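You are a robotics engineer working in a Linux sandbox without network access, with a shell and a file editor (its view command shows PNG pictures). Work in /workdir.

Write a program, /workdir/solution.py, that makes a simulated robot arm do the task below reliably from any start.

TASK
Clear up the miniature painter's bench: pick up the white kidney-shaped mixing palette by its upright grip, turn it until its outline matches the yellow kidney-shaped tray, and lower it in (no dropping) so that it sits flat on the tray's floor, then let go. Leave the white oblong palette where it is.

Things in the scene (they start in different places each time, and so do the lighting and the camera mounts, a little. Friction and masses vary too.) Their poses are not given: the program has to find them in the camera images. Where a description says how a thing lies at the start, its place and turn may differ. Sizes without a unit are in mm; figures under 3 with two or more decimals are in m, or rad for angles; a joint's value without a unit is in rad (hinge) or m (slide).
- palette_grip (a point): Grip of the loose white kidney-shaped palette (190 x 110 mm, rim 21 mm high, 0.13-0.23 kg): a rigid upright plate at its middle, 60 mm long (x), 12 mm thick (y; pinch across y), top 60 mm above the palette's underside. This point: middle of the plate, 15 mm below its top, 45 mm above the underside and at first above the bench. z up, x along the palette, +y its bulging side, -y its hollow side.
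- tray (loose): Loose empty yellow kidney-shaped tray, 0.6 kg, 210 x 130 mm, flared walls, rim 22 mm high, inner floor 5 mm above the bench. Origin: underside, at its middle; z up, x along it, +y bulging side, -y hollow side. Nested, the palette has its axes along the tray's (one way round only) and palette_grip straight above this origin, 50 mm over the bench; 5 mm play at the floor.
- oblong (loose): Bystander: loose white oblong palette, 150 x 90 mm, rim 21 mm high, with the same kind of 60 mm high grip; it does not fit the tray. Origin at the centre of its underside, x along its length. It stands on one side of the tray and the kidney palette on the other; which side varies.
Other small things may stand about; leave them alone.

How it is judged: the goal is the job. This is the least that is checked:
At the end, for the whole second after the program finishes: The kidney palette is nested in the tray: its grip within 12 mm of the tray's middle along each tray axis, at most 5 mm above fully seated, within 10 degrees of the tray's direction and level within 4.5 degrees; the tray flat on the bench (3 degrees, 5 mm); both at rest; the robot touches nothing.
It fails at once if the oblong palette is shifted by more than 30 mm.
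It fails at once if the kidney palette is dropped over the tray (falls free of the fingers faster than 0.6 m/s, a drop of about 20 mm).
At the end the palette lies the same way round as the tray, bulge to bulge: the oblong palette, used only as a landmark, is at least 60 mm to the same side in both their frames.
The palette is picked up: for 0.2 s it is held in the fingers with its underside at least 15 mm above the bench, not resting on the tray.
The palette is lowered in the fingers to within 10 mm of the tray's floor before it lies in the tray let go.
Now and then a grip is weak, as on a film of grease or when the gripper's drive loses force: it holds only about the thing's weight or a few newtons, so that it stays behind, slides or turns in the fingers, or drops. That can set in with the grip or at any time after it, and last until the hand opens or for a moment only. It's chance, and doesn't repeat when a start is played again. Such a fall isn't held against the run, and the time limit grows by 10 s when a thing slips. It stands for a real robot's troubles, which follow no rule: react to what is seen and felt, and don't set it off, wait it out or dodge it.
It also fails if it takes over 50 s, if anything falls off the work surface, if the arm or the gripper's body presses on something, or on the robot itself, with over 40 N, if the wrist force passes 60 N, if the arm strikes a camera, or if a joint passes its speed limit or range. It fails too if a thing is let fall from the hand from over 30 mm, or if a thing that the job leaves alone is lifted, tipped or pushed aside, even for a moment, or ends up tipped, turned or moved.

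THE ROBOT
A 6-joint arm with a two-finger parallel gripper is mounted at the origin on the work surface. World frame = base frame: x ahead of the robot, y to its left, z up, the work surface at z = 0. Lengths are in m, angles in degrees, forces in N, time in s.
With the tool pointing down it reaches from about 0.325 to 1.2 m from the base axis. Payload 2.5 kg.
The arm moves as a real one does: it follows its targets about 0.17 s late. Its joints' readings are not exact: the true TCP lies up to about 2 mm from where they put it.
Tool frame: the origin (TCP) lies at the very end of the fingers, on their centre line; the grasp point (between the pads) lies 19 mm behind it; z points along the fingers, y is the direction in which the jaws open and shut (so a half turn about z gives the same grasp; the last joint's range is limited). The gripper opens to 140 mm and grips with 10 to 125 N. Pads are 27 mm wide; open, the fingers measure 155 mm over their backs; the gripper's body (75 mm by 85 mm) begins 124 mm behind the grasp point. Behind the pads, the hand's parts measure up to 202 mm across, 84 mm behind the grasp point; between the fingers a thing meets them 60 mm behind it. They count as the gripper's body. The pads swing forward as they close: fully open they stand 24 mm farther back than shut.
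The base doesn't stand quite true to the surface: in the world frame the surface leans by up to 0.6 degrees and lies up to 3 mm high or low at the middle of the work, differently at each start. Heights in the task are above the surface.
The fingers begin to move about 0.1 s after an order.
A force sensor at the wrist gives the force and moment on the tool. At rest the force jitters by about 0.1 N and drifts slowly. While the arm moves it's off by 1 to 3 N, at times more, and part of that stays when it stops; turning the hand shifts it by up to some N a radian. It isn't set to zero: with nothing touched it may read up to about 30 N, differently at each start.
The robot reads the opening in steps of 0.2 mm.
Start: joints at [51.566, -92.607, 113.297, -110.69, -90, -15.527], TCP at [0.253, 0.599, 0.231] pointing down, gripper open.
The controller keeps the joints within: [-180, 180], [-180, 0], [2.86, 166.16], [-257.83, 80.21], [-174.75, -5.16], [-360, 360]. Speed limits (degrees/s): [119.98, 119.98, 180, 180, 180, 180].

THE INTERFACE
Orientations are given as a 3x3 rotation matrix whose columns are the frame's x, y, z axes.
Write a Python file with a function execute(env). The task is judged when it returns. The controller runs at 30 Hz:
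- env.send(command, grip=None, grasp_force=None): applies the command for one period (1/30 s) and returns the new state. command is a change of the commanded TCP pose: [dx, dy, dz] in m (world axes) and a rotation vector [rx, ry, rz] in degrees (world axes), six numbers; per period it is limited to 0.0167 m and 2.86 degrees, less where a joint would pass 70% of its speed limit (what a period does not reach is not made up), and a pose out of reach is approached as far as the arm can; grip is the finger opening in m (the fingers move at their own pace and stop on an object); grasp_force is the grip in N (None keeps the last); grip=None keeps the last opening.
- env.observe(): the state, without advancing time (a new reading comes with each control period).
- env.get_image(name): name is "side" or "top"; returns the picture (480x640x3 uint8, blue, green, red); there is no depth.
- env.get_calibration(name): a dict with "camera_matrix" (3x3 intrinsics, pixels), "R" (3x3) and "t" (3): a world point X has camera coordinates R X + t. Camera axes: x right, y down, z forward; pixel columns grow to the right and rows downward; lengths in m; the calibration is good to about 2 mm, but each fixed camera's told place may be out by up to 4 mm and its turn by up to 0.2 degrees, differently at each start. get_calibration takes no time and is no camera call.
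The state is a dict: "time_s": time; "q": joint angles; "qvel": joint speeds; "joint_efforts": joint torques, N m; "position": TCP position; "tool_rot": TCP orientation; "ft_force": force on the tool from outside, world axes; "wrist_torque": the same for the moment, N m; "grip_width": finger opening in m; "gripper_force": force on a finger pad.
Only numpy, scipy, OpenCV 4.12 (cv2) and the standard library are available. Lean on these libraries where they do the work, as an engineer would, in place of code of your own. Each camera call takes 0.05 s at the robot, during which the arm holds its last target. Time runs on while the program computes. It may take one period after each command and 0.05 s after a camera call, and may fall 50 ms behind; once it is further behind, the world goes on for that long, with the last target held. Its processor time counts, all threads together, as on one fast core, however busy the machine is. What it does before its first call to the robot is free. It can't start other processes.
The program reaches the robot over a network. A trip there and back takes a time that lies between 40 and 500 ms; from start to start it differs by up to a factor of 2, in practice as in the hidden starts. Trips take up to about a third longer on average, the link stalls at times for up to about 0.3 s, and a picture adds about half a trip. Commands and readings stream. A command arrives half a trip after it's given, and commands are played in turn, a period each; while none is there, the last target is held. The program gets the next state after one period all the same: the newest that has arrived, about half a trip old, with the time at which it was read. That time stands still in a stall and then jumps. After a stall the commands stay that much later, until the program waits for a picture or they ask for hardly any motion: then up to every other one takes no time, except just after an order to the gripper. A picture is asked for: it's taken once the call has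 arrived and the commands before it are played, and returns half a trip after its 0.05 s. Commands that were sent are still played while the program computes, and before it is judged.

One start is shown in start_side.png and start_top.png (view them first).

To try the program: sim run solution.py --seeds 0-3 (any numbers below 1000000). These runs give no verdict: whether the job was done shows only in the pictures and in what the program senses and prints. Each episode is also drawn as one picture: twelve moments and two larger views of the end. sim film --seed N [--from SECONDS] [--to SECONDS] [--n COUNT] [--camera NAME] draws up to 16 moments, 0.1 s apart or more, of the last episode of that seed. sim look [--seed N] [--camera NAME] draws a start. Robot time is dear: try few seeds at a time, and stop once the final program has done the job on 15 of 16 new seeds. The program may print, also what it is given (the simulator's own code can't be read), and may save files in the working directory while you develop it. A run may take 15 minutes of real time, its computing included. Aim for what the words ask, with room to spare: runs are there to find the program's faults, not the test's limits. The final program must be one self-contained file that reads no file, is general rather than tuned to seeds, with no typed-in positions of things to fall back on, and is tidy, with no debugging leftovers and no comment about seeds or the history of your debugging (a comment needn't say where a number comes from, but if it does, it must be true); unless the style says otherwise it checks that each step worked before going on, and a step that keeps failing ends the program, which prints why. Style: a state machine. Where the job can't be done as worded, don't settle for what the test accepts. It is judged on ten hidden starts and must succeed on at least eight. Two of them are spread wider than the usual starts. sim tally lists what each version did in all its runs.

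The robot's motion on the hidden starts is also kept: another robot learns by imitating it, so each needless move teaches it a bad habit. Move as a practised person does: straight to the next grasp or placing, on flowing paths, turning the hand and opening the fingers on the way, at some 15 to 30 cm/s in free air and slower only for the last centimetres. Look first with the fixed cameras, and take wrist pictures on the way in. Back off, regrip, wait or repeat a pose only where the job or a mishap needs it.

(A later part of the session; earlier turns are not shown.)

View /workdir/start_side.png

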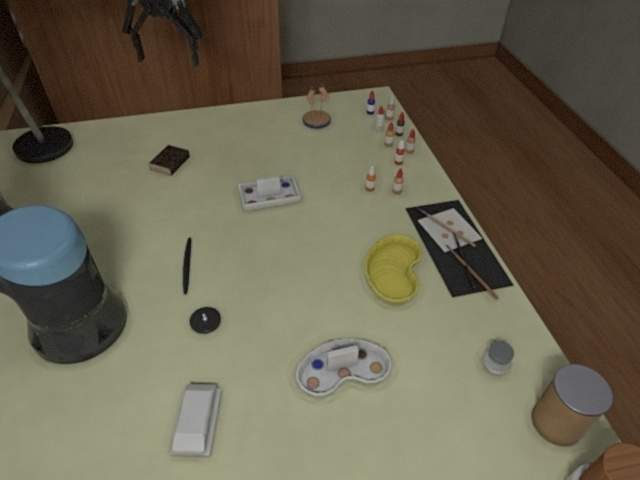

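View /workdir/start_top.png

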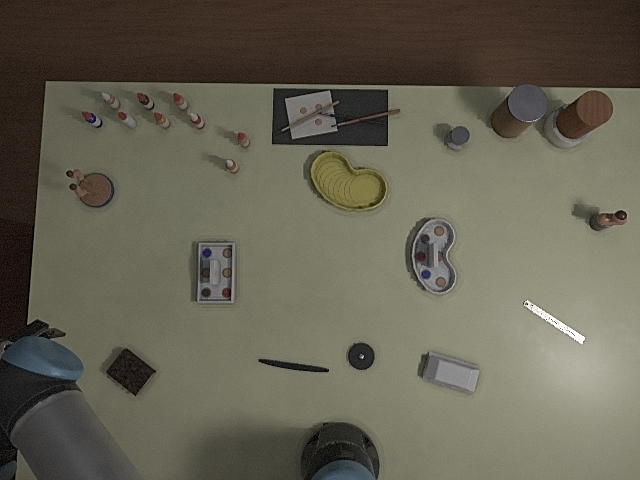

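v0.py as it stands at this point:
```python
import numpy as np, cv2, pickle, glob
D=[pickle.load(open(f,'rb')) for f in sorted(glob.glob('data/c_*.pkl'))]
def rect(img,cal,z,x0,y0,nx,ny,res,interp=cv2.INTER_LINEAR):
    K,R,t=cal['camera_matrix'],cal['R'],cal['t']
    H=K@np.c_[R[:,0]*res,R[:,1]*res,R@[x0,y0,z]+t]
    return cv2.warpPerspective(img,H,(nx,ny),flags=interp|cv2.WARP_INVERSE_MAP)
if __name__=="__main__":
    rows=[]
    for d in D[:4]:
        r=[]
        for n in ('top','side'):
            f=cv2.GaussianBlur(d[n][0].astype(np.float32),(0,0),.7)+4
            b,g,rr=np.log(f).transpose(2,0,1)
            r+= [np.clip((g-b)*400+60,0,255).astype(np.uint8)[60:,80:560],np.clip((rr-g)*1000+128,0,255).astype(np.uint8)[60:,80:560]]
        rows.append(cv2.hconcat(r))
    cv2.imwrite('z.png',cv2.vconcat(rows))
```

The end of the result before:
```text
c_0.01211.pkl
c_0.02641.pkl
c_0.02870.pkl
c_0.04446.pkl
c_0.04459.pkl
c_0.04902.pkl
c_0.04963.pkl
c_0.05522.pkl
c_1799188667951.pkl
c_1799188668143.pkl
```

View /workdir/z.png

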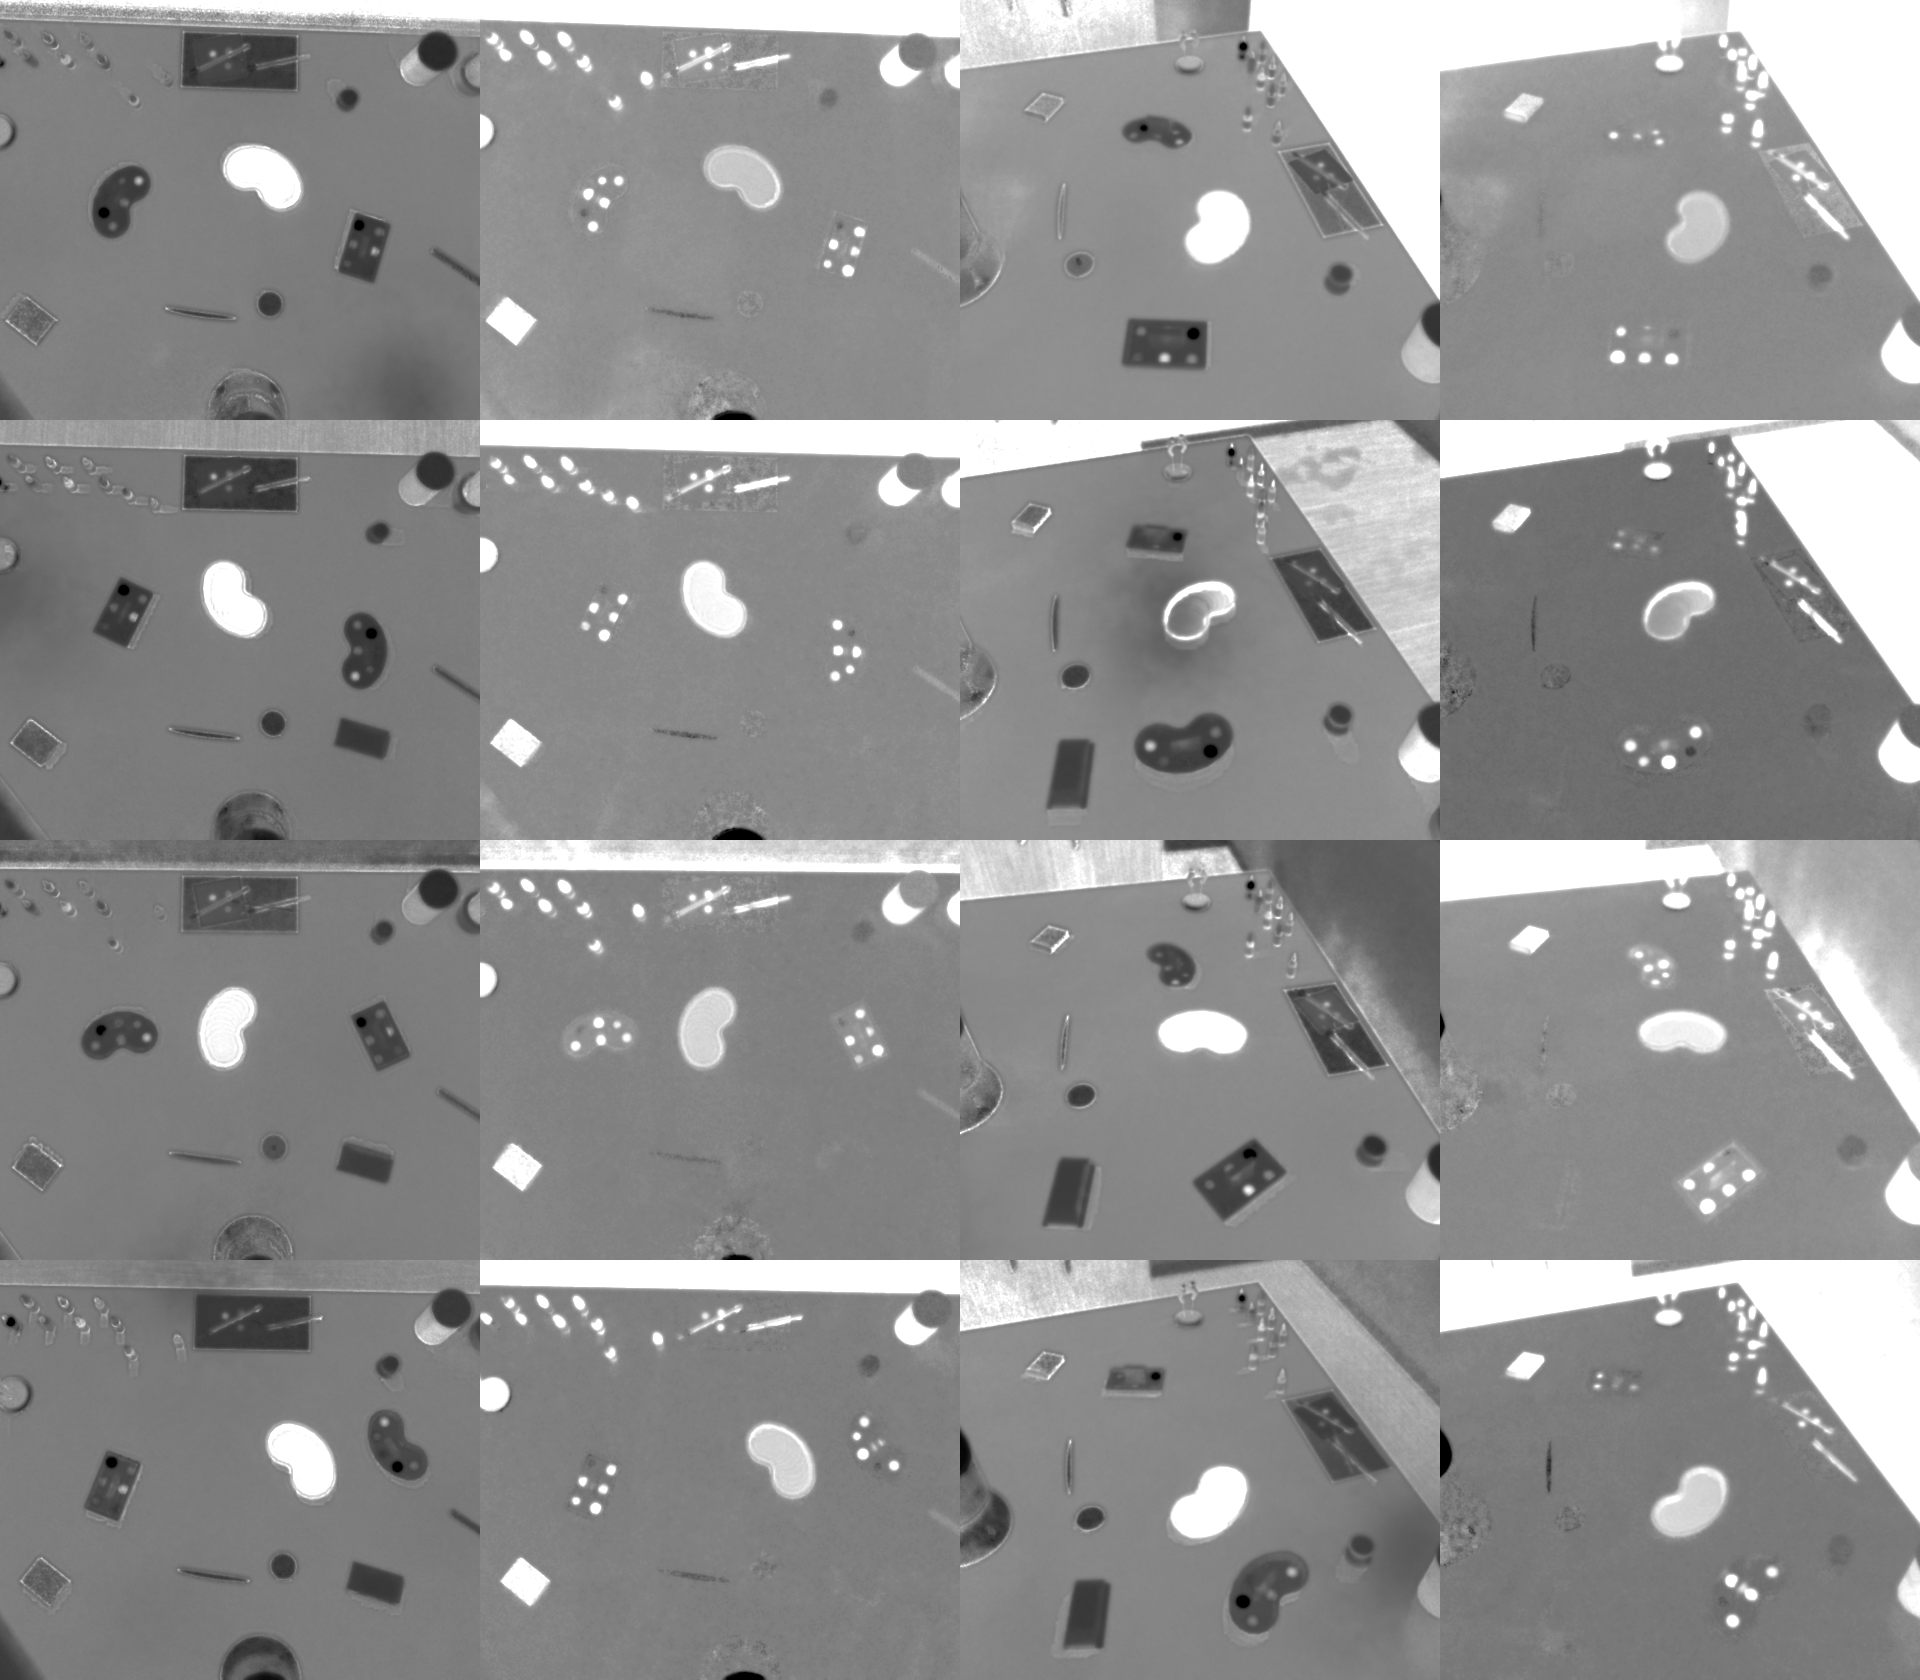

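```bash
cd /workdir; cat > v1.py <<'E'
from v0 import *
from scipy import ndimage as ni, optimize as op
def chroma(img,s=.7):
    f=cv2.GaussianBlur(img.astype(np.float32),(0,0),s)+4
    return np.log(f[...,1]/f[...,0])
def sdf(p,Ra,al,r,cy):
    x=np.abs(p[:,0]); y=p[:,1]-cy+Ra
    a=np.minimum(np.arctan2(x,y),al)
    return np.hypot(x-Ra*np.sin(a),y-Ra*np.cos(a))-r
def loc(P,po):
    c,s=np.cos(po[2]),np.sin(po[2]); return (P-po[:2])@np.array([[c,-s],[s,c]])
def patch(img,cal,po,z,res=.0004,W=640,Hh=440):
    K,R,t=cal['camera_matrix'],cal['R'],cal['t']
    c,s=np.cos(po[2]),np.sin(po[2]); ex=np.array([c,s,0]); ey=np.array([s,-c,0])
    o=np.r_[po[:2],z]-ex*res*W/2-ey*res*Hh/2
    H=K@np.c_[R@ex*res,R@ey*res,R@o+t]
    return cv2.warpPerspective(img,H,(W,Hh),flags=cv2.INTER_CUBIC|cv2.WARP_INVERSE_MAP)
if __name__=="__main__":
  out=[]
  for kind in ('pal','tray'):
    acc={z:0 for z in (.005,.021,.06)}
    for d in D:
        c=rect(chroma(d['top'][0]),d['top_cal'],.021,.3,-.6,650,1200,.001)
        m=np.median(c)
        M=(c<m-.09) if kind=='pal' else (c>m+.22)
        best=None
        for k in cv2.findContours(M.astype(np.uint8),cv2.RETR_EXTERNAL,cv2.CHAIN_APPROX_NONE)[0]:
            if not 12000<cv2.contourArea(k)<26000: continue
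            P=k[:,0]*.001+[.3,-.6]
            for th in np.arange(4)*np.pi/2:
                f=op.least_squares(lambda v:sdf(loc(P,v[:3]),.08,.55,.05 if kind=='pal' else .06,0),[*P.mean(0),th])
                if best is None or f.cost<best[0].cost: best=f,P
        f,P=best
        g=op.least_squares(lambda v:sdf(loc(P,v[:3]),*v[3:],0),[*f.x,.08,.55,.05])
        print(kind,g.x.round(4),np.std(g.fun).round(5))
        for z in acc: acc[z]=acc[z]+patch(d['top'][0],d['top_cal'],g.x,z).astype(float)/len(D)
    r=[]
    for z in acc:
        a=np.clip(acc[z]*1.5,0,255).astype(np.uint8)
        for i in range(-12,13):
            for j in range(-8,9): cv2.circle(a,(320+25*i,220+25*j),2 if i==j==0 else 0,(0,0,255),-1)
        r.append(a)
    out.append(cv2.hconcat(r))
  cv2.imwrite('z.png',cv2.vconcat(out))
E
python3 v1.py
```

View /workdir/z.png

```text
pal [ 0.5025  0.3335 -0.4673  0.0707  0.777   0.0438] 0.00046
pal [ 0.4369 -0.285   3.0792  0.071   0.7708  0.0439] 0.0004
pal [0.5359 0.3356 4.8799 0.07   0.7876 0.0433] 0.00056
pal [ 0.5429 -0.3067  0.6075  0.0729  0.7316  0.0422] 0.00142
pal [0.4979 0.367  2.4574 0.0718 0.7683 0.044 ] 0.0004
pal [ 0.535  -0.203   4.9245  0.0692  0.7863  0.0439] 0.00048
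pal [ 0.4077 -0.3018 -1.4563  0.0704  0.7741  0.0425] 0.00057
pal [0.5546 0.4324 4.5722 0.0709 0.7719 0.0439] 0.00048
pal [ 0.5912 -0.2448  1.5048  0.0728  0.7457  0.0425] 0.00063
pal [ 0.4976 -0.4127  3.9289  0.0709  0.7749  0.0427] 0.00058
tray [ 0.5795 -0.0357  4.2074  0.075   0.7322  0.0517] 0.00144
tray [0.5525 0.0648 0.5663 0.0754 0.7086 0.0516] 0.00167
tray [0.5492 0.083  6.011  0.0712 0.7707 0.0488] 0.00099
tray [ 0.5215 -0.1025  3.7988  0.0748  0.7218  0.0517] 0.00148
tray [ 0.6614 -0.0873 -0.4288  0.0719  0.7449  0.0511] 0.00138
tray [0.5535 0.0151 0.3976 0.0753 0.7051 0.0511] 0.0015
tray [0.5638 0.0169 4.6935 0.0751 0.7301 0.0508] 0.00198
tray [0.5941 0.0095 0.2067 0.0749 0.7041 0.0506] 0.00179
tray [0.5607 0.0464 2.3097 0.0734 0.7579 0.051 ] 0.0014
tray [0.6967 0.0373 4.4129 0.0732 0.7515 0.0505] 0.00127
```

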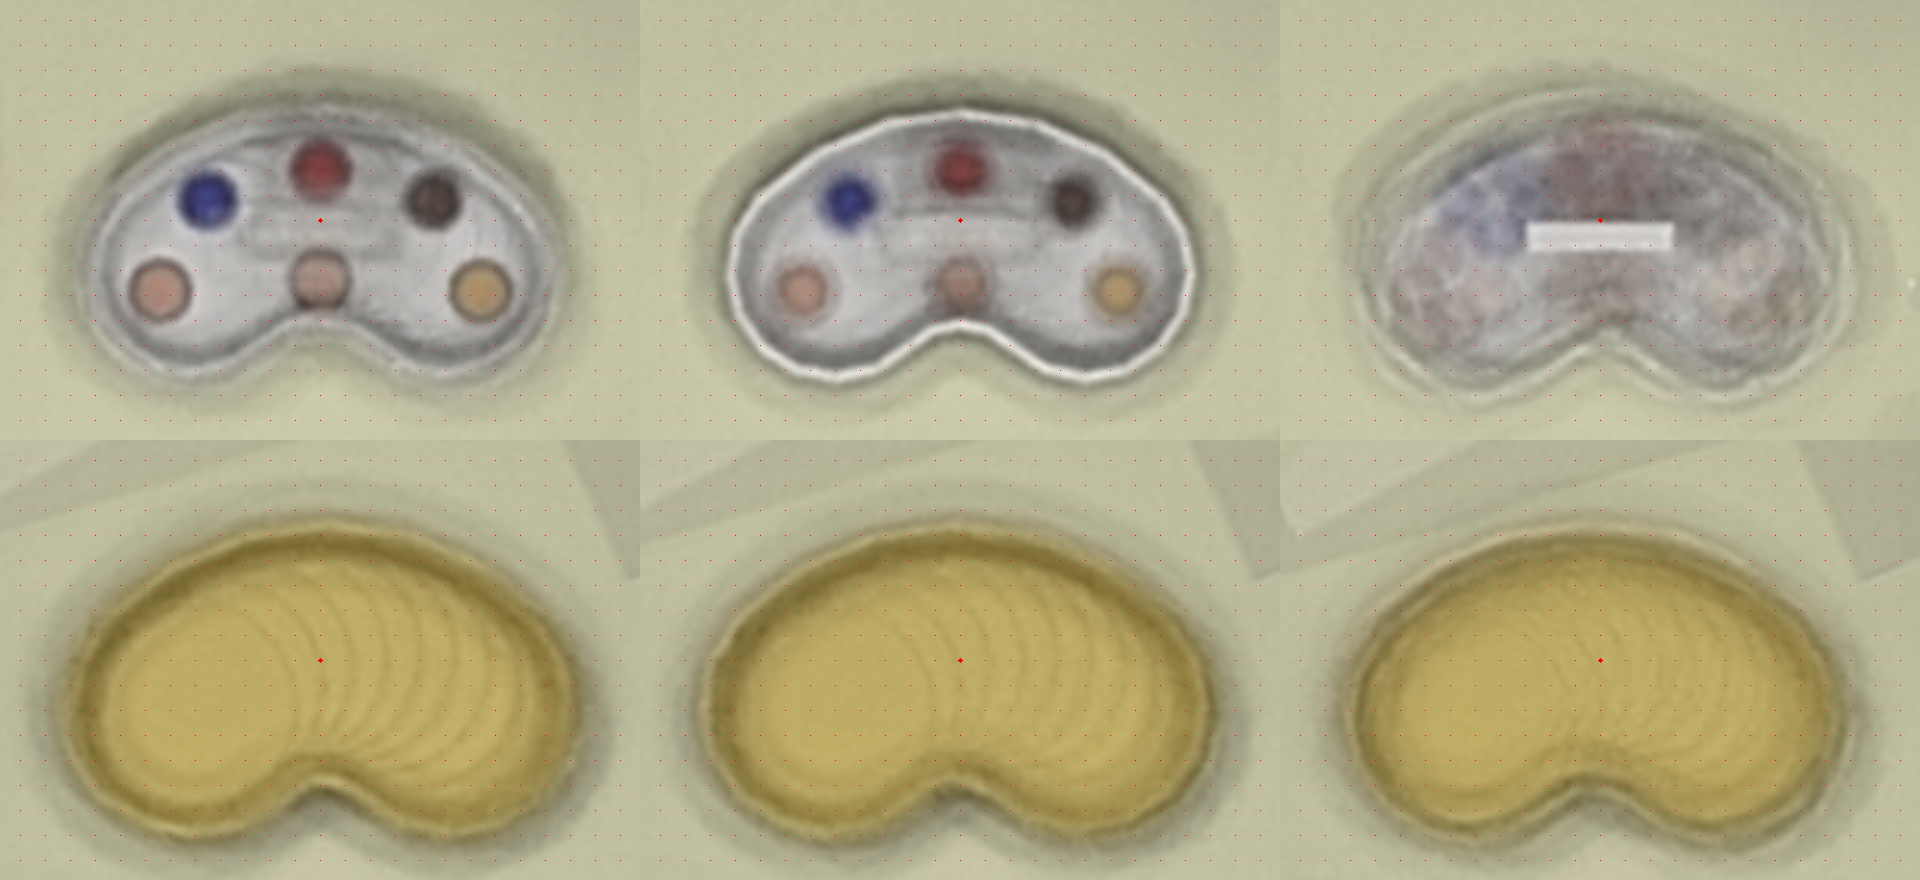

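```bash
cd /workdir; cat > v2.py <<'E'
from v1 import *
T=[[ 0.5795,-0.0357,4.2074],[0.5525,0.0648,0.5663],[0.5492,0.083,6.011],[ 0.5215,-0.1025,3.7988]]
out=[]
for d,po in zip(D,T):
    po=np.array(po); r=[]
    for n in('top','side'):
        im=d[n][0]; f=im.astype(np.float32)+4
        P=lambda a:patch(a,d[n+'_cal'],po,.022,.0006,400,300)
        r.append(np.clip(P(f)*1.4,0,255))
        r.append(np.repeat(np.clip(P(np.log((f[...,1]+f[...,2])/2/f[...,0]))*250,0,255)[...,None],3,2))
        if n=='top': r.append(np.repeat(np.clip(P((f[...,1]+f[...,2])/2-f[...,0])*3,0,255)[...,None],3,2))
    out.append(cv2.hconcat(r))
cv2.imwrite('z.png',cv2.vconcat(out))
E
python3 v2.py
```

View /workdir/z.png

```text
[ WARN:0@0.550] global loadsave.cpp:1063 imwrite_ Unsupported depth image for selected encoder is fallbacked to CV_8U.
```

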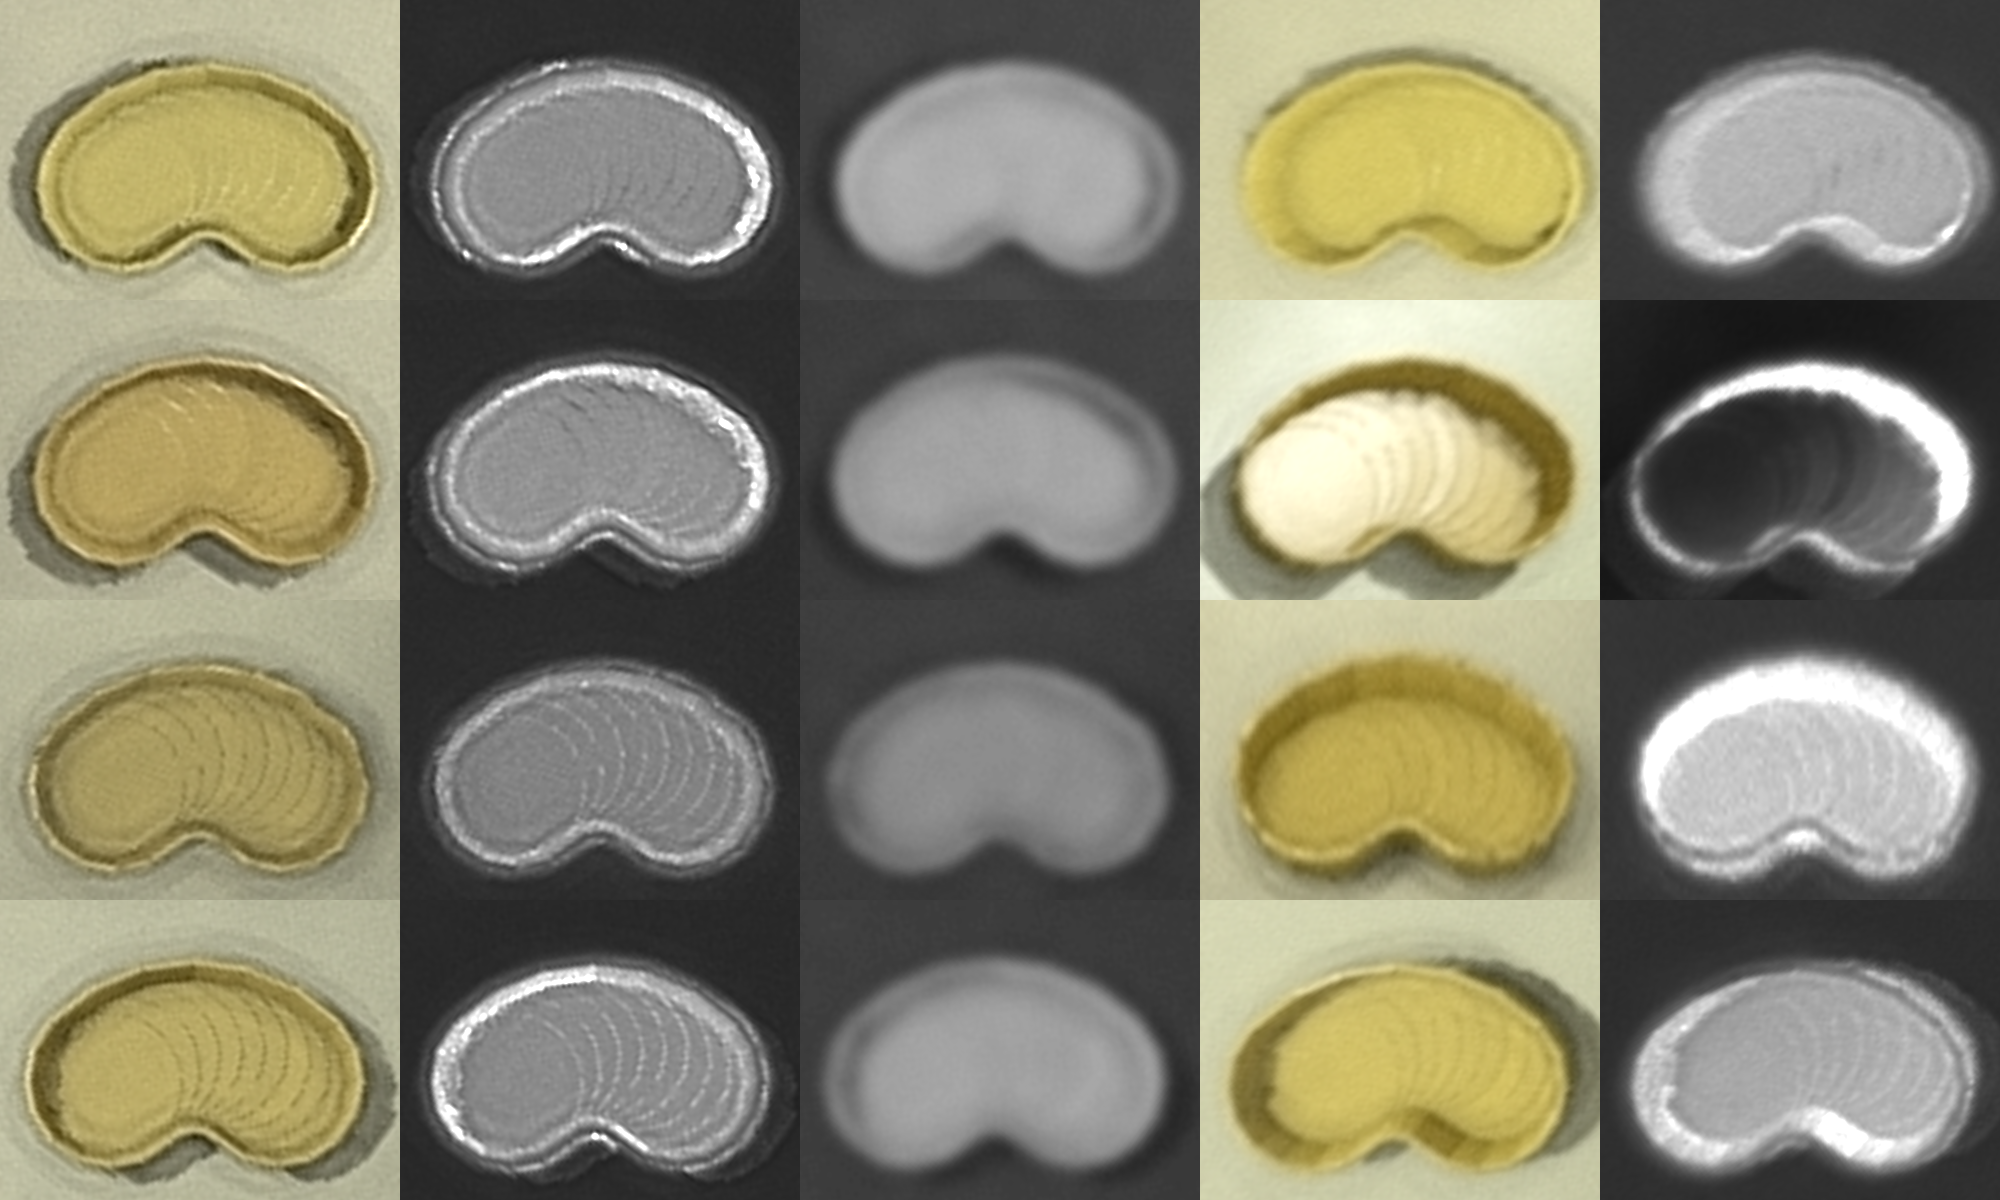

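```bash
cd /workdir; cat > vis.py <<'E'
from dataclasses import dataclass

import cv2
import numpy as np
from scipy import fft, ndimage, optimize
from scipy.spatial.transform import Rotation

UP = np.array([0.0, 0.0, 1.0])

# Both kidneys are the outline of a disc swept along the same arc, whose centroid is the origin.
ARC_RADIUS = 0.070
ARC_HALF_ANGLE = np.pi / 4


@dataclass
class Pose:
    p: np.ndarray
    r: Rotation

    def __mul__(self, other):
        return Pose(self.apply(other.p), self.r * other.r)

    def inv(self):
        return Pose(-self.r.inv().apply(self.p), self.r.inv())

    def apply(self, points):
        return self.r.apply(points) + self.p

    def shifted(self, offset):
        return Pose(self.p + offset, self.r)

    @property
    def yaw(self):
        x_axis = self.r.as_matrix()[:, 0]
        return np.arctan2(x_axis[1], x_axis[0])

    @property
    def tilt(self):
        return np.arccos(np.clip(self.r.as_matrix()[2, 2], -1, 1))


def turn(yaw):
    return Rotation.from_rotvec(yaw * UP)


def kidney_outline(radius, z):
    """Points and outward normals round a kidney, in its own frame."""
    a = ARC_HALF_ANGLE
    bulge, hollow = np.linspace(-a, a, 36), np.linspace(a, -a, 10)
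    cap = np.linspace(0, np.pi, 30)[1:-1]
    on_arc = np.r_[bulge, np.full_like(cap, a), hollow, np.full_like(cap, -a)]
    facing = np.r_[bulge, a + cap, hollow + np.pi, np.pi - a + cap]
    normals = np.c_[np.sin(facing), np.cos(facing), np.zeros_like(facing)]
    spine = ARC_RADIUS * np.c_[np.sin(on_arc), np.cos(on_arc) - np.sin(a) / a, np.zeros_like(on_arc)]
    return spine + radius * normals + z * UP, normals


MAP_CELL = 0.005
MAP_CORNER = np.array([0.15, -0.80])
MAP_SHAPE = (320, 180)
MAP_YAWS = np.radians(np.arange(0, 360, 7.5))


class Kidney:
    """A flared kidney-shaped dish; sign is +1 if it is yellower than the bench, -1 if whiter."""

    def __init__(self, base_radius, rim_radius, height, sign, grip_corners=None):
        self.base, self.normals = kidney_outline(base_radius, 0.0)
        self.rim, _ = kidney_outline(rim_radius, height)
        self.wall_normals = self.normals * height - UP * (rim_radius - base_radius)
        self.height, self.sign, self.grip_corners = height, sign, grip_corners
        templates = np.zeros((len(MAP_YAWS), *MAP_SHAPE), np.complex64)
        for template, yaw in zip(templates, MAP_YAWS):
            cells = np.rint(turn(yaw).apply(self.rim) / MAP_CELL).astype(int)
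            slope = -sign * turn(yaw).apply(self.normals) / len(cells)
            np.add.at(template, (cells[:, 1], cells[:, 0]), slope[:, 0] + 1j * slope[:, 1])
        self.spectra = fft.fft2(templates).conj()


GRIP_CORNERS = np.array([[x, y, z] for x in (-0.03, 0.03) for y in (-0.006, 0.006) for z in (0.0, 0.06)])
PALETTE = Kidney(0.037, 0.044, 0.021, -1, GRIP_CORNERS)
TRAY = Kidney(0.046, 0.054, 0.022, +1)


def depth_inside(polygon, pixels):
    polygon = polygon.astype(np.float32)
    return np.array([cv2.pointPolygonTest(polygon, pixel, True) for pixel in pixels.tolist()])


def hull(pixels):
    return cv2.convexHull(pixels.astype(np.float32))


class View:
    """One picture, reduced to yellowness: 0 on the bench, lit or shaded, about -1 on white."""

    def __init__(self, image, calibration):
        self.image = image
        rotation, offset = np.asarray(calibration["R"]), np.asarray(calibration["t"])
        self.matrix = np.asarray(calibration["camera_matrix"]) @ np.c_[rotation, offset]
        self.centre = -rotation.T @ offset
        colour = image.astype(np.float32)
        blue, green, red = cv2.split(colour)
        yellow = (green + red) / 2 - blue
        light = cv2.GaussianBlur(cv2.cvtColor(colour, cv2.COLOR_BGR2GRAY), (0, 0), 1.5) + 1
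        bench_light, bench_yellow = self.to_map(light, 0.0), self.to_map(yellow, 0.0)
        seen = bench_light > 1
        tint = np.median(bench_yellow[seen] / bench_light[seen])
        self.yellowness = cv2.GaussianBlur(yellow - tint * light, (0, 0), 0.7) / np.median(bench_yellow[seen])

    def project(self, points):
        pixels = points @ self.matrix[:, :3].T + self.matrix[:, 3]
        return pixels[:, :2] / pixels[:, 2:]

    def to_map(self, channel, z):
        plane = np.array([[MAP_CELL, 0, MAP_CORNER[0]], [0, MAP_CELL, MAP_CORNER[1]], [0, 0, z], [0, 0, 1]])
        return cv2.warpPerspective(channel, self.matrix @ plane, MAP_SHAPE[::-1],
                                   flags=cv2.INTER_LINEAR | cv2.WARP_INVERSE_MAP)

    def search(self, shape):
        """The level pose on the bench at which the rim best matches the picture's edges."""
        plan = cv2.GaussianBlur(self.to_map(self.yellowness, shape.height), (0, 0), 0.7)
        along_y, along_x = np.gradient(plan)
        slope = (along_x + 1j * along_y).astype(np.complex64)
        slope /= np.abs(slope) + 0.1
        scores = fft.ifft2(fft.fft2(slope) * shape.spectra, overwrite_x=True).real
        k, row, column = np.unravel_index(scores.argmax(), scores.shape)
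        m=scores.max(0); b=m.max(); m[max(row-12,0):row+12,max(column-12,0):column+12]=0; self.dbg=(b,m.max(),scores[(k+np.arange(12,36))%48].max())
        return Pose(np.r_[MAP_CORNER + MAP_CELL * np.array([column, row]), 0.0], turn(MAP_YAWS[k]))

    def edges(self, shape, pose, reach, blockers=()):
        """Silhouette points of the shape, and the edge found within reach pixels of each."""
        wall_seen = np.sum(shape.wall_normals * (pose.inv().apply(self.centre) - shape.rim), axis=1) > 0
        points = np.where(wall_seen[:, None], shape.base, shape.rim)
        pixels = self.project(pose.apply(points))
        tangents = self.project(pose.apply(points + 0.001 * np.cross(UP, shape.normals))) - pixels
        normals = np.c_[-tangents[:, 1], tangents[:, 0]] / np.linalg.norm(tangents, axis=1, keepdims=True)

        visible = np.all((pixels > reach) & (pixels < np.array(self.yellowness.shape[::-1]) - reach - 1), axis=1)
        for ring in (shape.rim, shape.base):
            visible &= depth_inside(self.project(pose.apply(ring)), pixels) < 0.3
        if shape.grip_corners is not None:
            blockers = [*blockers, pose.apply(shape.grip_corners)]
        for corners in blockers:
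            visible &= depth_inside(hull(self.project(corners)), pixels) < -2

        step = 0.25
        offsets = np.arange(-reach, reach + step, step)
        samples = pixels[:, None] + offsets[:, None] * normals[:, None]
        profiles = ndimage.map_coordinates(self.yellowness, [samples[..., 1], samples[..., 0]], order=1)
        slopes = -shape.sign * ndimage.gaussian_filter1d(profiles, 0.7 / step, order=1, mode="nearest") / step
        peaks = offsets[slopes.argmax(axis=1)]
        found = visible & (slopes.max(axis=1) > 0.05) & (np.abs(peaks) < reach - 1)
        return points[found], (pixels + peaks[:, None] * normals)[found], normals[found], visible.sum()


def fit(shape, views, guess, spread, blockers=(), reaches=(7,5,4)):
    """Refine a pose on the silhouettes; spread is how far the guess may be out in x, y, z and about them.

    Returns the pose and the share of the visible outline that lies on an edge.
    """
    def posed(change):
        change = change * spread
        return Pose(guess.p + change[:3], Rotation.from_rotvec(change[3:]) * guess.r)

    def misses(change):
        pose = posed(change)
        return np.concatenate([np.sum((view.project(pose.apply(points)) - edge) * normals, axis=1)
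                               for view, (points, edge, normals, _) in zip(views, matches)])

    change = np.zeros(6)
    for reach in reaches:
        matches = [view.edges(shape, posed(change), reach, blockers) for view in views]
        change = optimize.least_squares(lambda c: np.r_[misses(c), 0.5 * c], change,
                                        loss="cauchy", f_scale=reach / 6, ftol=1e-3).x
    fit.res=misses(change)
    return posed(change), np.sum(np.abs(misses(change)) < 1.2) / max(1, sum(m[3] for m in matches))
E
cat > v3.py <<'E'
from v0 import D
from vis import *
import time
np.set_printoptions(precision=1,suppress=True,linewidth=200)
FL=np.array([.02,.02,1e-6,1e-6,1e-6,.2]);Z=np.array([.02,.02,.02,1e-6,1e-6,.2]);FR=np.array([.02,.02,.02,.2,.2,.2])
VV=[[View(d[n][0],d[n+'_cal']) for n in('top','side')] for d in D]
for V in VV:
  for nm,S in(('pal',PALETTE),('tray',TRAY)):
    t=time.process_time();g=V[0].search(S);t1=time.process_time()
    a,qa=fit(S,V[:1],g,FL);ra=fit.res;b,qb=fit(S,V[1:],a,FL);rb=fit.res;t2=time.process_time();c,qc=fit(S,V,a,Z);t3=time.process_time();e,qe=fit(S,V,a,FR)
    print(nm.ljust(4),np.array(V[0].dbg)*100,'res %.2f %.2f | %.2f %.2f'%(ra.mean(),ra.std(),rb.mean(),rb.std()),'side-top',(b.p-a.p)[:2]*1e3,'%.1f'%np.degrees(b.yaw-a.yaw),'joint',(c.p-a.p)*1e3,'q %.2f %.2f %.2f'%(qa,qb,qc),'tilt %.1f'%np.degrees(e.tilt),'t %.3f %.3f'%(t1-t,t3-t2))
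for nm,S,r0 in(('pal',PALETTE,.044),('tray',TRAY,.054)):
  G=[fit(S,V[:1],V[0].search(S),FL)[0] for V in VV]
  for rr in (r0-.001,r0,r0+.001):
    o=[]
    for db in(.003,.005,.007,.009,.011,.013,.015,.018):
      S.base=kidney_outline(rr-db,0)[0];S.rim=kidney_outline(rr,S.height)[0];S.wall_normals=S.normals*S.height-UP*db
      r=[]
      for V,g in zip(VV,G): fit(S,V[1:],g,FL); r.append(np.abs(fit.res).mean())
      o.append(np.mean(r)*100)
    print(nm,rr,np.array(o))
E
python3 v3.py
```

```text
pal  [67.3 49.  53.8] res -0.42 0.25 | 0.82 0.81 side-top [0.3 1.7] 2.4 joint [-0.2 -0.8  3.2] q 1.00 0.70 0.82 tilt 3.1 t 0.061 0.010
tray [81.7 34.4 57.4] res 0.58 0.43 | 0.91 0.77 side-top [0.2 1.1] 4.2 joint [ 1.3  0.9 -5.5] q 0.83 0.67 0.89 tilt 4.6 t 0.028 0.011
pal  [66.8 47.5 53.6] res -0.40 0.26 | -0.25 0.30 side-top [2.7 1.8] 0.3 joint [1.5 0.4 3. ] q 1.00 0.99 0.98 tilt 1.0 t 0.030 0.012
tray [81.3 33.7 60.9] res 0.60 0.36 | 0.76 0.74 side-top [ 1.1 -0.8] 1.7 joint [ 0.9  0.8 -1.6] q 0.93 0.72 0.82 tilt 5.0 t 0.031 0.011
pal  [63.9 45.3 50.2] res -0.51 0.31 | 0.39 0.76 side-top [ 6.8 13.8] 1.0 joint [-0.5 -4.1 16.6] q 0.95 0.83 0.72 tilt 3.2 t 0.035 0.012
tray [78.4 34.8 56.2] res 0.58 0.23 | 1.08 0.83 side-top [5.7 5.9] -5.0 joint [0.9 0.2 3.6] q 0.98 0.58 0.66 tilt 7.1 t 0.032 0.012
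pal  [65.2 46.1 48.9] res -0.30 0.24 | -0.42 0.42 side-top [-2.4  2. ] 0.7 joint [-2.1  0.6  3.3] q 0.98 0.94 0.96 tilt 0.9 t 0.037 0.012
tray [82.1 33.6 60.5] res 0.67 0.30 | 1.06 0.90 side-top [-2.3  6. ] 2.3 joint [-1.2  0.5 -0.7] q 0.95 0.58 0.70 tilt 7.1 t 0.034 0.010
pal  [69.9 45.1 50. ] res -0.46 0.20 | 0.46 0.70 side-top [ 0.7 13.9] 3.8 joint [-1.5 -3.4 12.8] q 1.00 0.82 0.90 tilt 2.5 t 0.029 0.013
tray [82.8 36.  61.5] res 0.77 0.69 | 1.18 0.87 side-top [-1.7  3.8] -0.6 joint [-2.8  1.9 -1.4] q 0.79 0.53 0.72 tilt 6.9 t 0.034 0.021
pal  [68.  46.9 53.9] res -0.42 0.27 | -0.20 0.61 side-top [-0.8 -1.3] 1.4 joint [-0.1 -0.4 -1.5] q 0.99 0.88 0.94 tilt 0.6 t 0.030 0.010
tray [83.4 36.3 59.1] res 0.68 0.48 | 0.99 0.97 side-top [-4.6 -5.4] 4.0 joint [-1.5  0.5 -6. ] q 0.81 0.65 0.81 tilt 5.4 t 0.027 0.012
pal  [61.3 46.8 48.8] res -0.34 0.28 | -0.25 0.26 side-top [-0.4 -2.1] -0.1 joint [-0.2 -1.  -1.8] q 0.97 1.00 0.99 tilt 1.1 t 0.030 0.011
tray [81.8 36.2 61. ] res 0.60 0.21 | 0.67 1.02 side-top [-4.4  0.8] 6.2 joint [ 0.9  0.3 -8.4] q 1.00 0.68 0.80 tilt 6.1 t 0.029 0.011
pal  [69.4 43.7 48.9] res -0.30 0.24 | 0.43 0.84 side-top [-10.2   3.9] 0.9 joint [-2.1 -5.4 16.8] q 1.00 0.79 0.68 tilt 1.3 t 0.028 0.011
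tray [79.3 33.5 58.4] res 0.75 0.55 | 0.68 1.06 side-top [-1.5 -1.2] -10.2 joint [-1.   1.4 -0.5] q 0.79 0.66 0.55 tilt 8.0 t 0.031 0.010
pal  [63.  45.8 50. ] res -0.31 0.19 | -0.07 0.71 side-top [-4.2  0. ] 0.3 joint [-1.9 -0.6 -0.1] q 0.99 0.93 0.76 tilt 4.7 t 0.035 0.011
tray [80.8 32.7 58.6] res 0.59 0.27 | 1.17 1.12 side-top [-0.4  0.4] 6.1 joint [-0.7  0.9 -2.4] q 1.00 0.55 0.70 tilt 6.2 t 0.033 0.009
pal  [63.2 46.6 49.1] res -0.24 0.33 | -0.19 0.37 side-top [ 5.2 -7.1] 0.3 joint [  3.6  -3.6 -10.4] q 0.98 0.97 0.62 tilt 8.4 t 0.033 0.013
tray [80.3 38.  59.3] res 0.73 0.44 | 0.84 1.10 side-top [ 3.2 -6.7] 4.7 joint [  5.2  -1.4 -13. ] q 0.79 0.68 0.73 tilt 3.8 t 0.031 0.013
pal 0.043 [67.2 66.4 71.4 76.4 76.7 77.1 78.8 82.6]
pal 0.044 [71.7 58.1 52.7 52.1 49.6 47.6 46.2 48.1]
pal 0.045 [91.2 71.  55.5 46.  40.7 35.7 33.1 31.4]
tray 0.053 [103.2  98.4  86.   62.8  44.6  34.5  38.7  48.6]
tray 0.054 [101.3 109.8  98.   94.6  77.4  60.9  54.4  57.5]
tray 0.055 [ 82.8 103.8 102.1  96.3 101.2  95.4  81.6  75.6]
```

```bash
cd /workdir; cat > v4.py <<'E'
from v0 import D
from vis import *
np.set_printoptions(precision=1,suppress=True,linewidth=200)
FL=np.array([.02,.02,1e-6,1e-6,1e-6,.2]);Z=np.array([.02,.02,.02,1e-6,1e-6,.2]);FR=np.array([.02,.02,.02,.2,.2,.2])
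VV=[[View(d[n][0],d[n+'_cal']) for n in('top','side')] for d in D]
def setS(S,rr,db):
      S.base=kidney_outline(rr-db,0)[0];S.rim=kidney_outline(rr,S.height)[0];S.wall_normals=S.normals*S.height-UP*db
tiles=[]
for nm,S,r0 in(('pal',PALETTE,.045),('tray',TRAY,.0525)):
  G=[fit(S,V[:1],V[0].search(S),FL)[0] for V in VV]
  for rr in (r0-.0005,r0,r0+.0005,r0+.001):
    o=[]
    for db in(.009,.011,.013,.015,.018,.022,.03,.04):
      setS(S,rr,db);r=[]
      for V,g in zip(VV,G): fit(S,V[1:],g,FL); r.append(np.abs(fit.res).mean())
      o.append(np.mean(r)*100)
    print(nm,rr,np.array(o))
  setS(S,r0,.018 if nm=='pal' else .012)
  for V,g in zip(VV,G):
    a,qa=fit(S,V[:1],g,FL);ra=fit.res;b,qb=fit(S,V[1:],a,FL);rb=fit.res;c,qc=fit(S,V,a,Z);e,qe=fit(S,V,a,FR)
    print(nm.ljust(4),'res %.2f %.2f | %.2f %.2f'%(ra.mean(),ra.std(),rb.mean(),rb.std()),'side-top',(b.p-a.p)[:2]*1e3,'%.1f'%np.degrees(b.yaw-a.yaw),'joint',(c.p-a.p)*1e3,'q %.2f %.2f %.2f'%(qa,qb,qc),'tilt %.1f'%np.degrees(e.tilt))
    v=V[1];cx,cy=v.project(b.p[None]+.01*UP)[0];k=3;M=np.array([[k,0,190-k*cx],[0,k,160-k*cy]])
    t=cv2.cvtColor(np.clip(cv2.warpAffine(v.yellowness,M,(380,320))*S.sign*(150 if nm=='pal' else 80)+60,0,255).astype(np.uint8),8)
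    for ring,col in((S.rim,(0,0,255)),(S.base,(255,0,0))):
      for p in v.project(b.apply(ring)): cv2.circle(t,tuple(np.rint(M@np.r_[p,1]).astype(int).tolist()),1,col,-1)
    for p in v.edges(S,b,4)[1]: cv2.circle(t,tuple(np.rint(M@np.r_[p,1]).astype(int).tolist()),1,(0,255,0),-1)
    tiles.append(t)
cv2.imwrite('z.png',cv2.vconcat([cv2.hconcat(tiles[i:i+5]) for i in range(0,20,5)]))
E
python3 v4.py
```

View /workdir/z.png

```text
pal 0.0445 [45.6 41.  37.5 35.5 35.9 38.5 40.9 40.9]
pal 0.045 [46.  40.7 35.7 33.1 31.4 33.1 35.8 35.8]
pal 0.0455 [56.7 48.  43.  38.6 36.4 36.6 39.  39. ]
pal 0.046 [72.2 62.4 56.  51.7 48.2 47.5 49.4 49.4]
pal  res 0.01 0.25 | 0.10 0.49 side-top [-1.1 -4. ] -1.2 joint [-0.1  1.  -4.1] q 1.00 0.96 0.96 tilt 1.0
pal  res -0.00 0.25 | -0.04 0.28 side-top [2.6 1. ] 0.5 joint [1.5 0.2 1.6] q 1.00 1.00 1.00 tilt 0.3
pal  res -0.10 0.29 | -0.23 0.34 side-top [5.4 7. ] 0.2 joint [ 0.5 -2.6  8.6] q 1.00 0.95 0.86 tilt 0.8
pal  res 0.12 0.25 | -0.12 0.39 side-top [-2.9  1.1] 0.8 joint [-2.1  0.4  2. ] q 0.99 1.00 0.97 tilt 1.4
pal  res -0.04 0.20 | -0.22 0.45 side-top [-1.9  7.7] 1.0 joint [-1.3 -1.7  6.9] q 1.00 0.95 0.97 tilt 0.2
pal  res -0.02 0.26 | -0.07 0.31 side-top [-1.2 -3.2] 0.4 joint [ 0.  -0.9 -4.3] q 1.00 1.00 1.00 tilt 0.6
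pal  res 0.07 0.27 | 0.25 0.28 side-top [-0.7 -2.3] -0.3 joint [-0.2 -0.9 -3.2] q 1.00 1.00 1.00 tilt 0.1
pal  res 0.09 0.25 | -0.07 0.50 side-top [-11.   -0.4] 0.5 joint [-1.  -1.9  6.2] q 1.00 0.92 0.63 tilt 4.9
pal  res 0.10 0.20 | 0.08 0.58 side-top [-5.  -1.5] -0.0 joint [-2.5  0.3 -3.6] q 1.00 0.97 0.80 tilt 4.1
pal  res 0.12 0.31 | 0.12 0.29 side-top [ 4.7 -8.2] 0.5 joint [  2.   -4.7 -12.9] q 1.00 1.00 0.70 tilt 3.0
tray 0.052 [36.3 25.9 32.2 44.1 55.6 57.6 57.6 57.6]
tray 0.0525 [48.2 31.7 29.1 38.2 50.  51.8 51.8 51.8]
tray 0.053 [62.8 44.6 34.5 38.7 48.6 50.4 50.4 50.4]
tray 0.0535 [80.7 60.4 46.1 43.7 51.  52.9 52.9 52.9]
tray res -0.04 0.27 | 0.00 0.24 side-top [-1.2 -3.2] -0.3 joint [ 0.1 -0.3 -3.4] q 1.00 1.00 1.00 tilt 0.5
tray res 0.01 0.24 | -0.23 0.36 side-top [ 0.9 -0.7] 1.6 joint [ 0.5 -0.2 -0.5] q 1.00 0.96 0.98 tilt 1.9
tray res -0.04 0.22 | 0.09 0.17 side-top [4.5 5. ] -0.2 joint [ 0.7 -0.4  6.1] q 1.00 1.00 0.96 tilt 1.4
tray res 0.06 0.23 | 0.11 0.45 side-top [-2.6  1.4] 1.0 joint [-1.4  0.1  1.5] q 1.00 0.96 0.94 tilt 1.3
tray res 0.18 0.24 | 0.12 0.33 side-top [-0.3 -1.1] -0.2 joint [ 0.3 -0.1 -1.5] q 1.00 1.00 1.00 tilt 0.6
tray res 0.10 0.20 | 0.02 0.24 side-top [-2.4 -4.1] -0.3 joint [-0.4 -0.2 -4.4] q 1.00 1.00 1.00 tilt 0.8
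tray res -0.00 0.19 | 0.22 0.44 side-top [-1.5 -5.9] -0.1 joint [ 0.6 -0.2 -6.5] q 1.00 0.99 0.99 tilt 0.5
tray res 0.14 0.24 | 0.40 0.32 side-top [-9.1 -1.3] 0.6 joint [-0.9  0.1 -0.6] q 1.00 0.98 0.73 tilt 4.7
tray res -0.01 0.21 | 0.22 0.47 side-top [-5.4 -1.3] -0.6 joint [-0.8  0.7 -3.4] q 1.00 0.91 0.87 tilt 1.2
tray res 0.15 0.18 | 0.29 0.30 side-top [  3.4 -11.9] -0.2 joint [  5.1   0.3 -14.1] q 1.00 1.00 0.69 tilt 4.8
```

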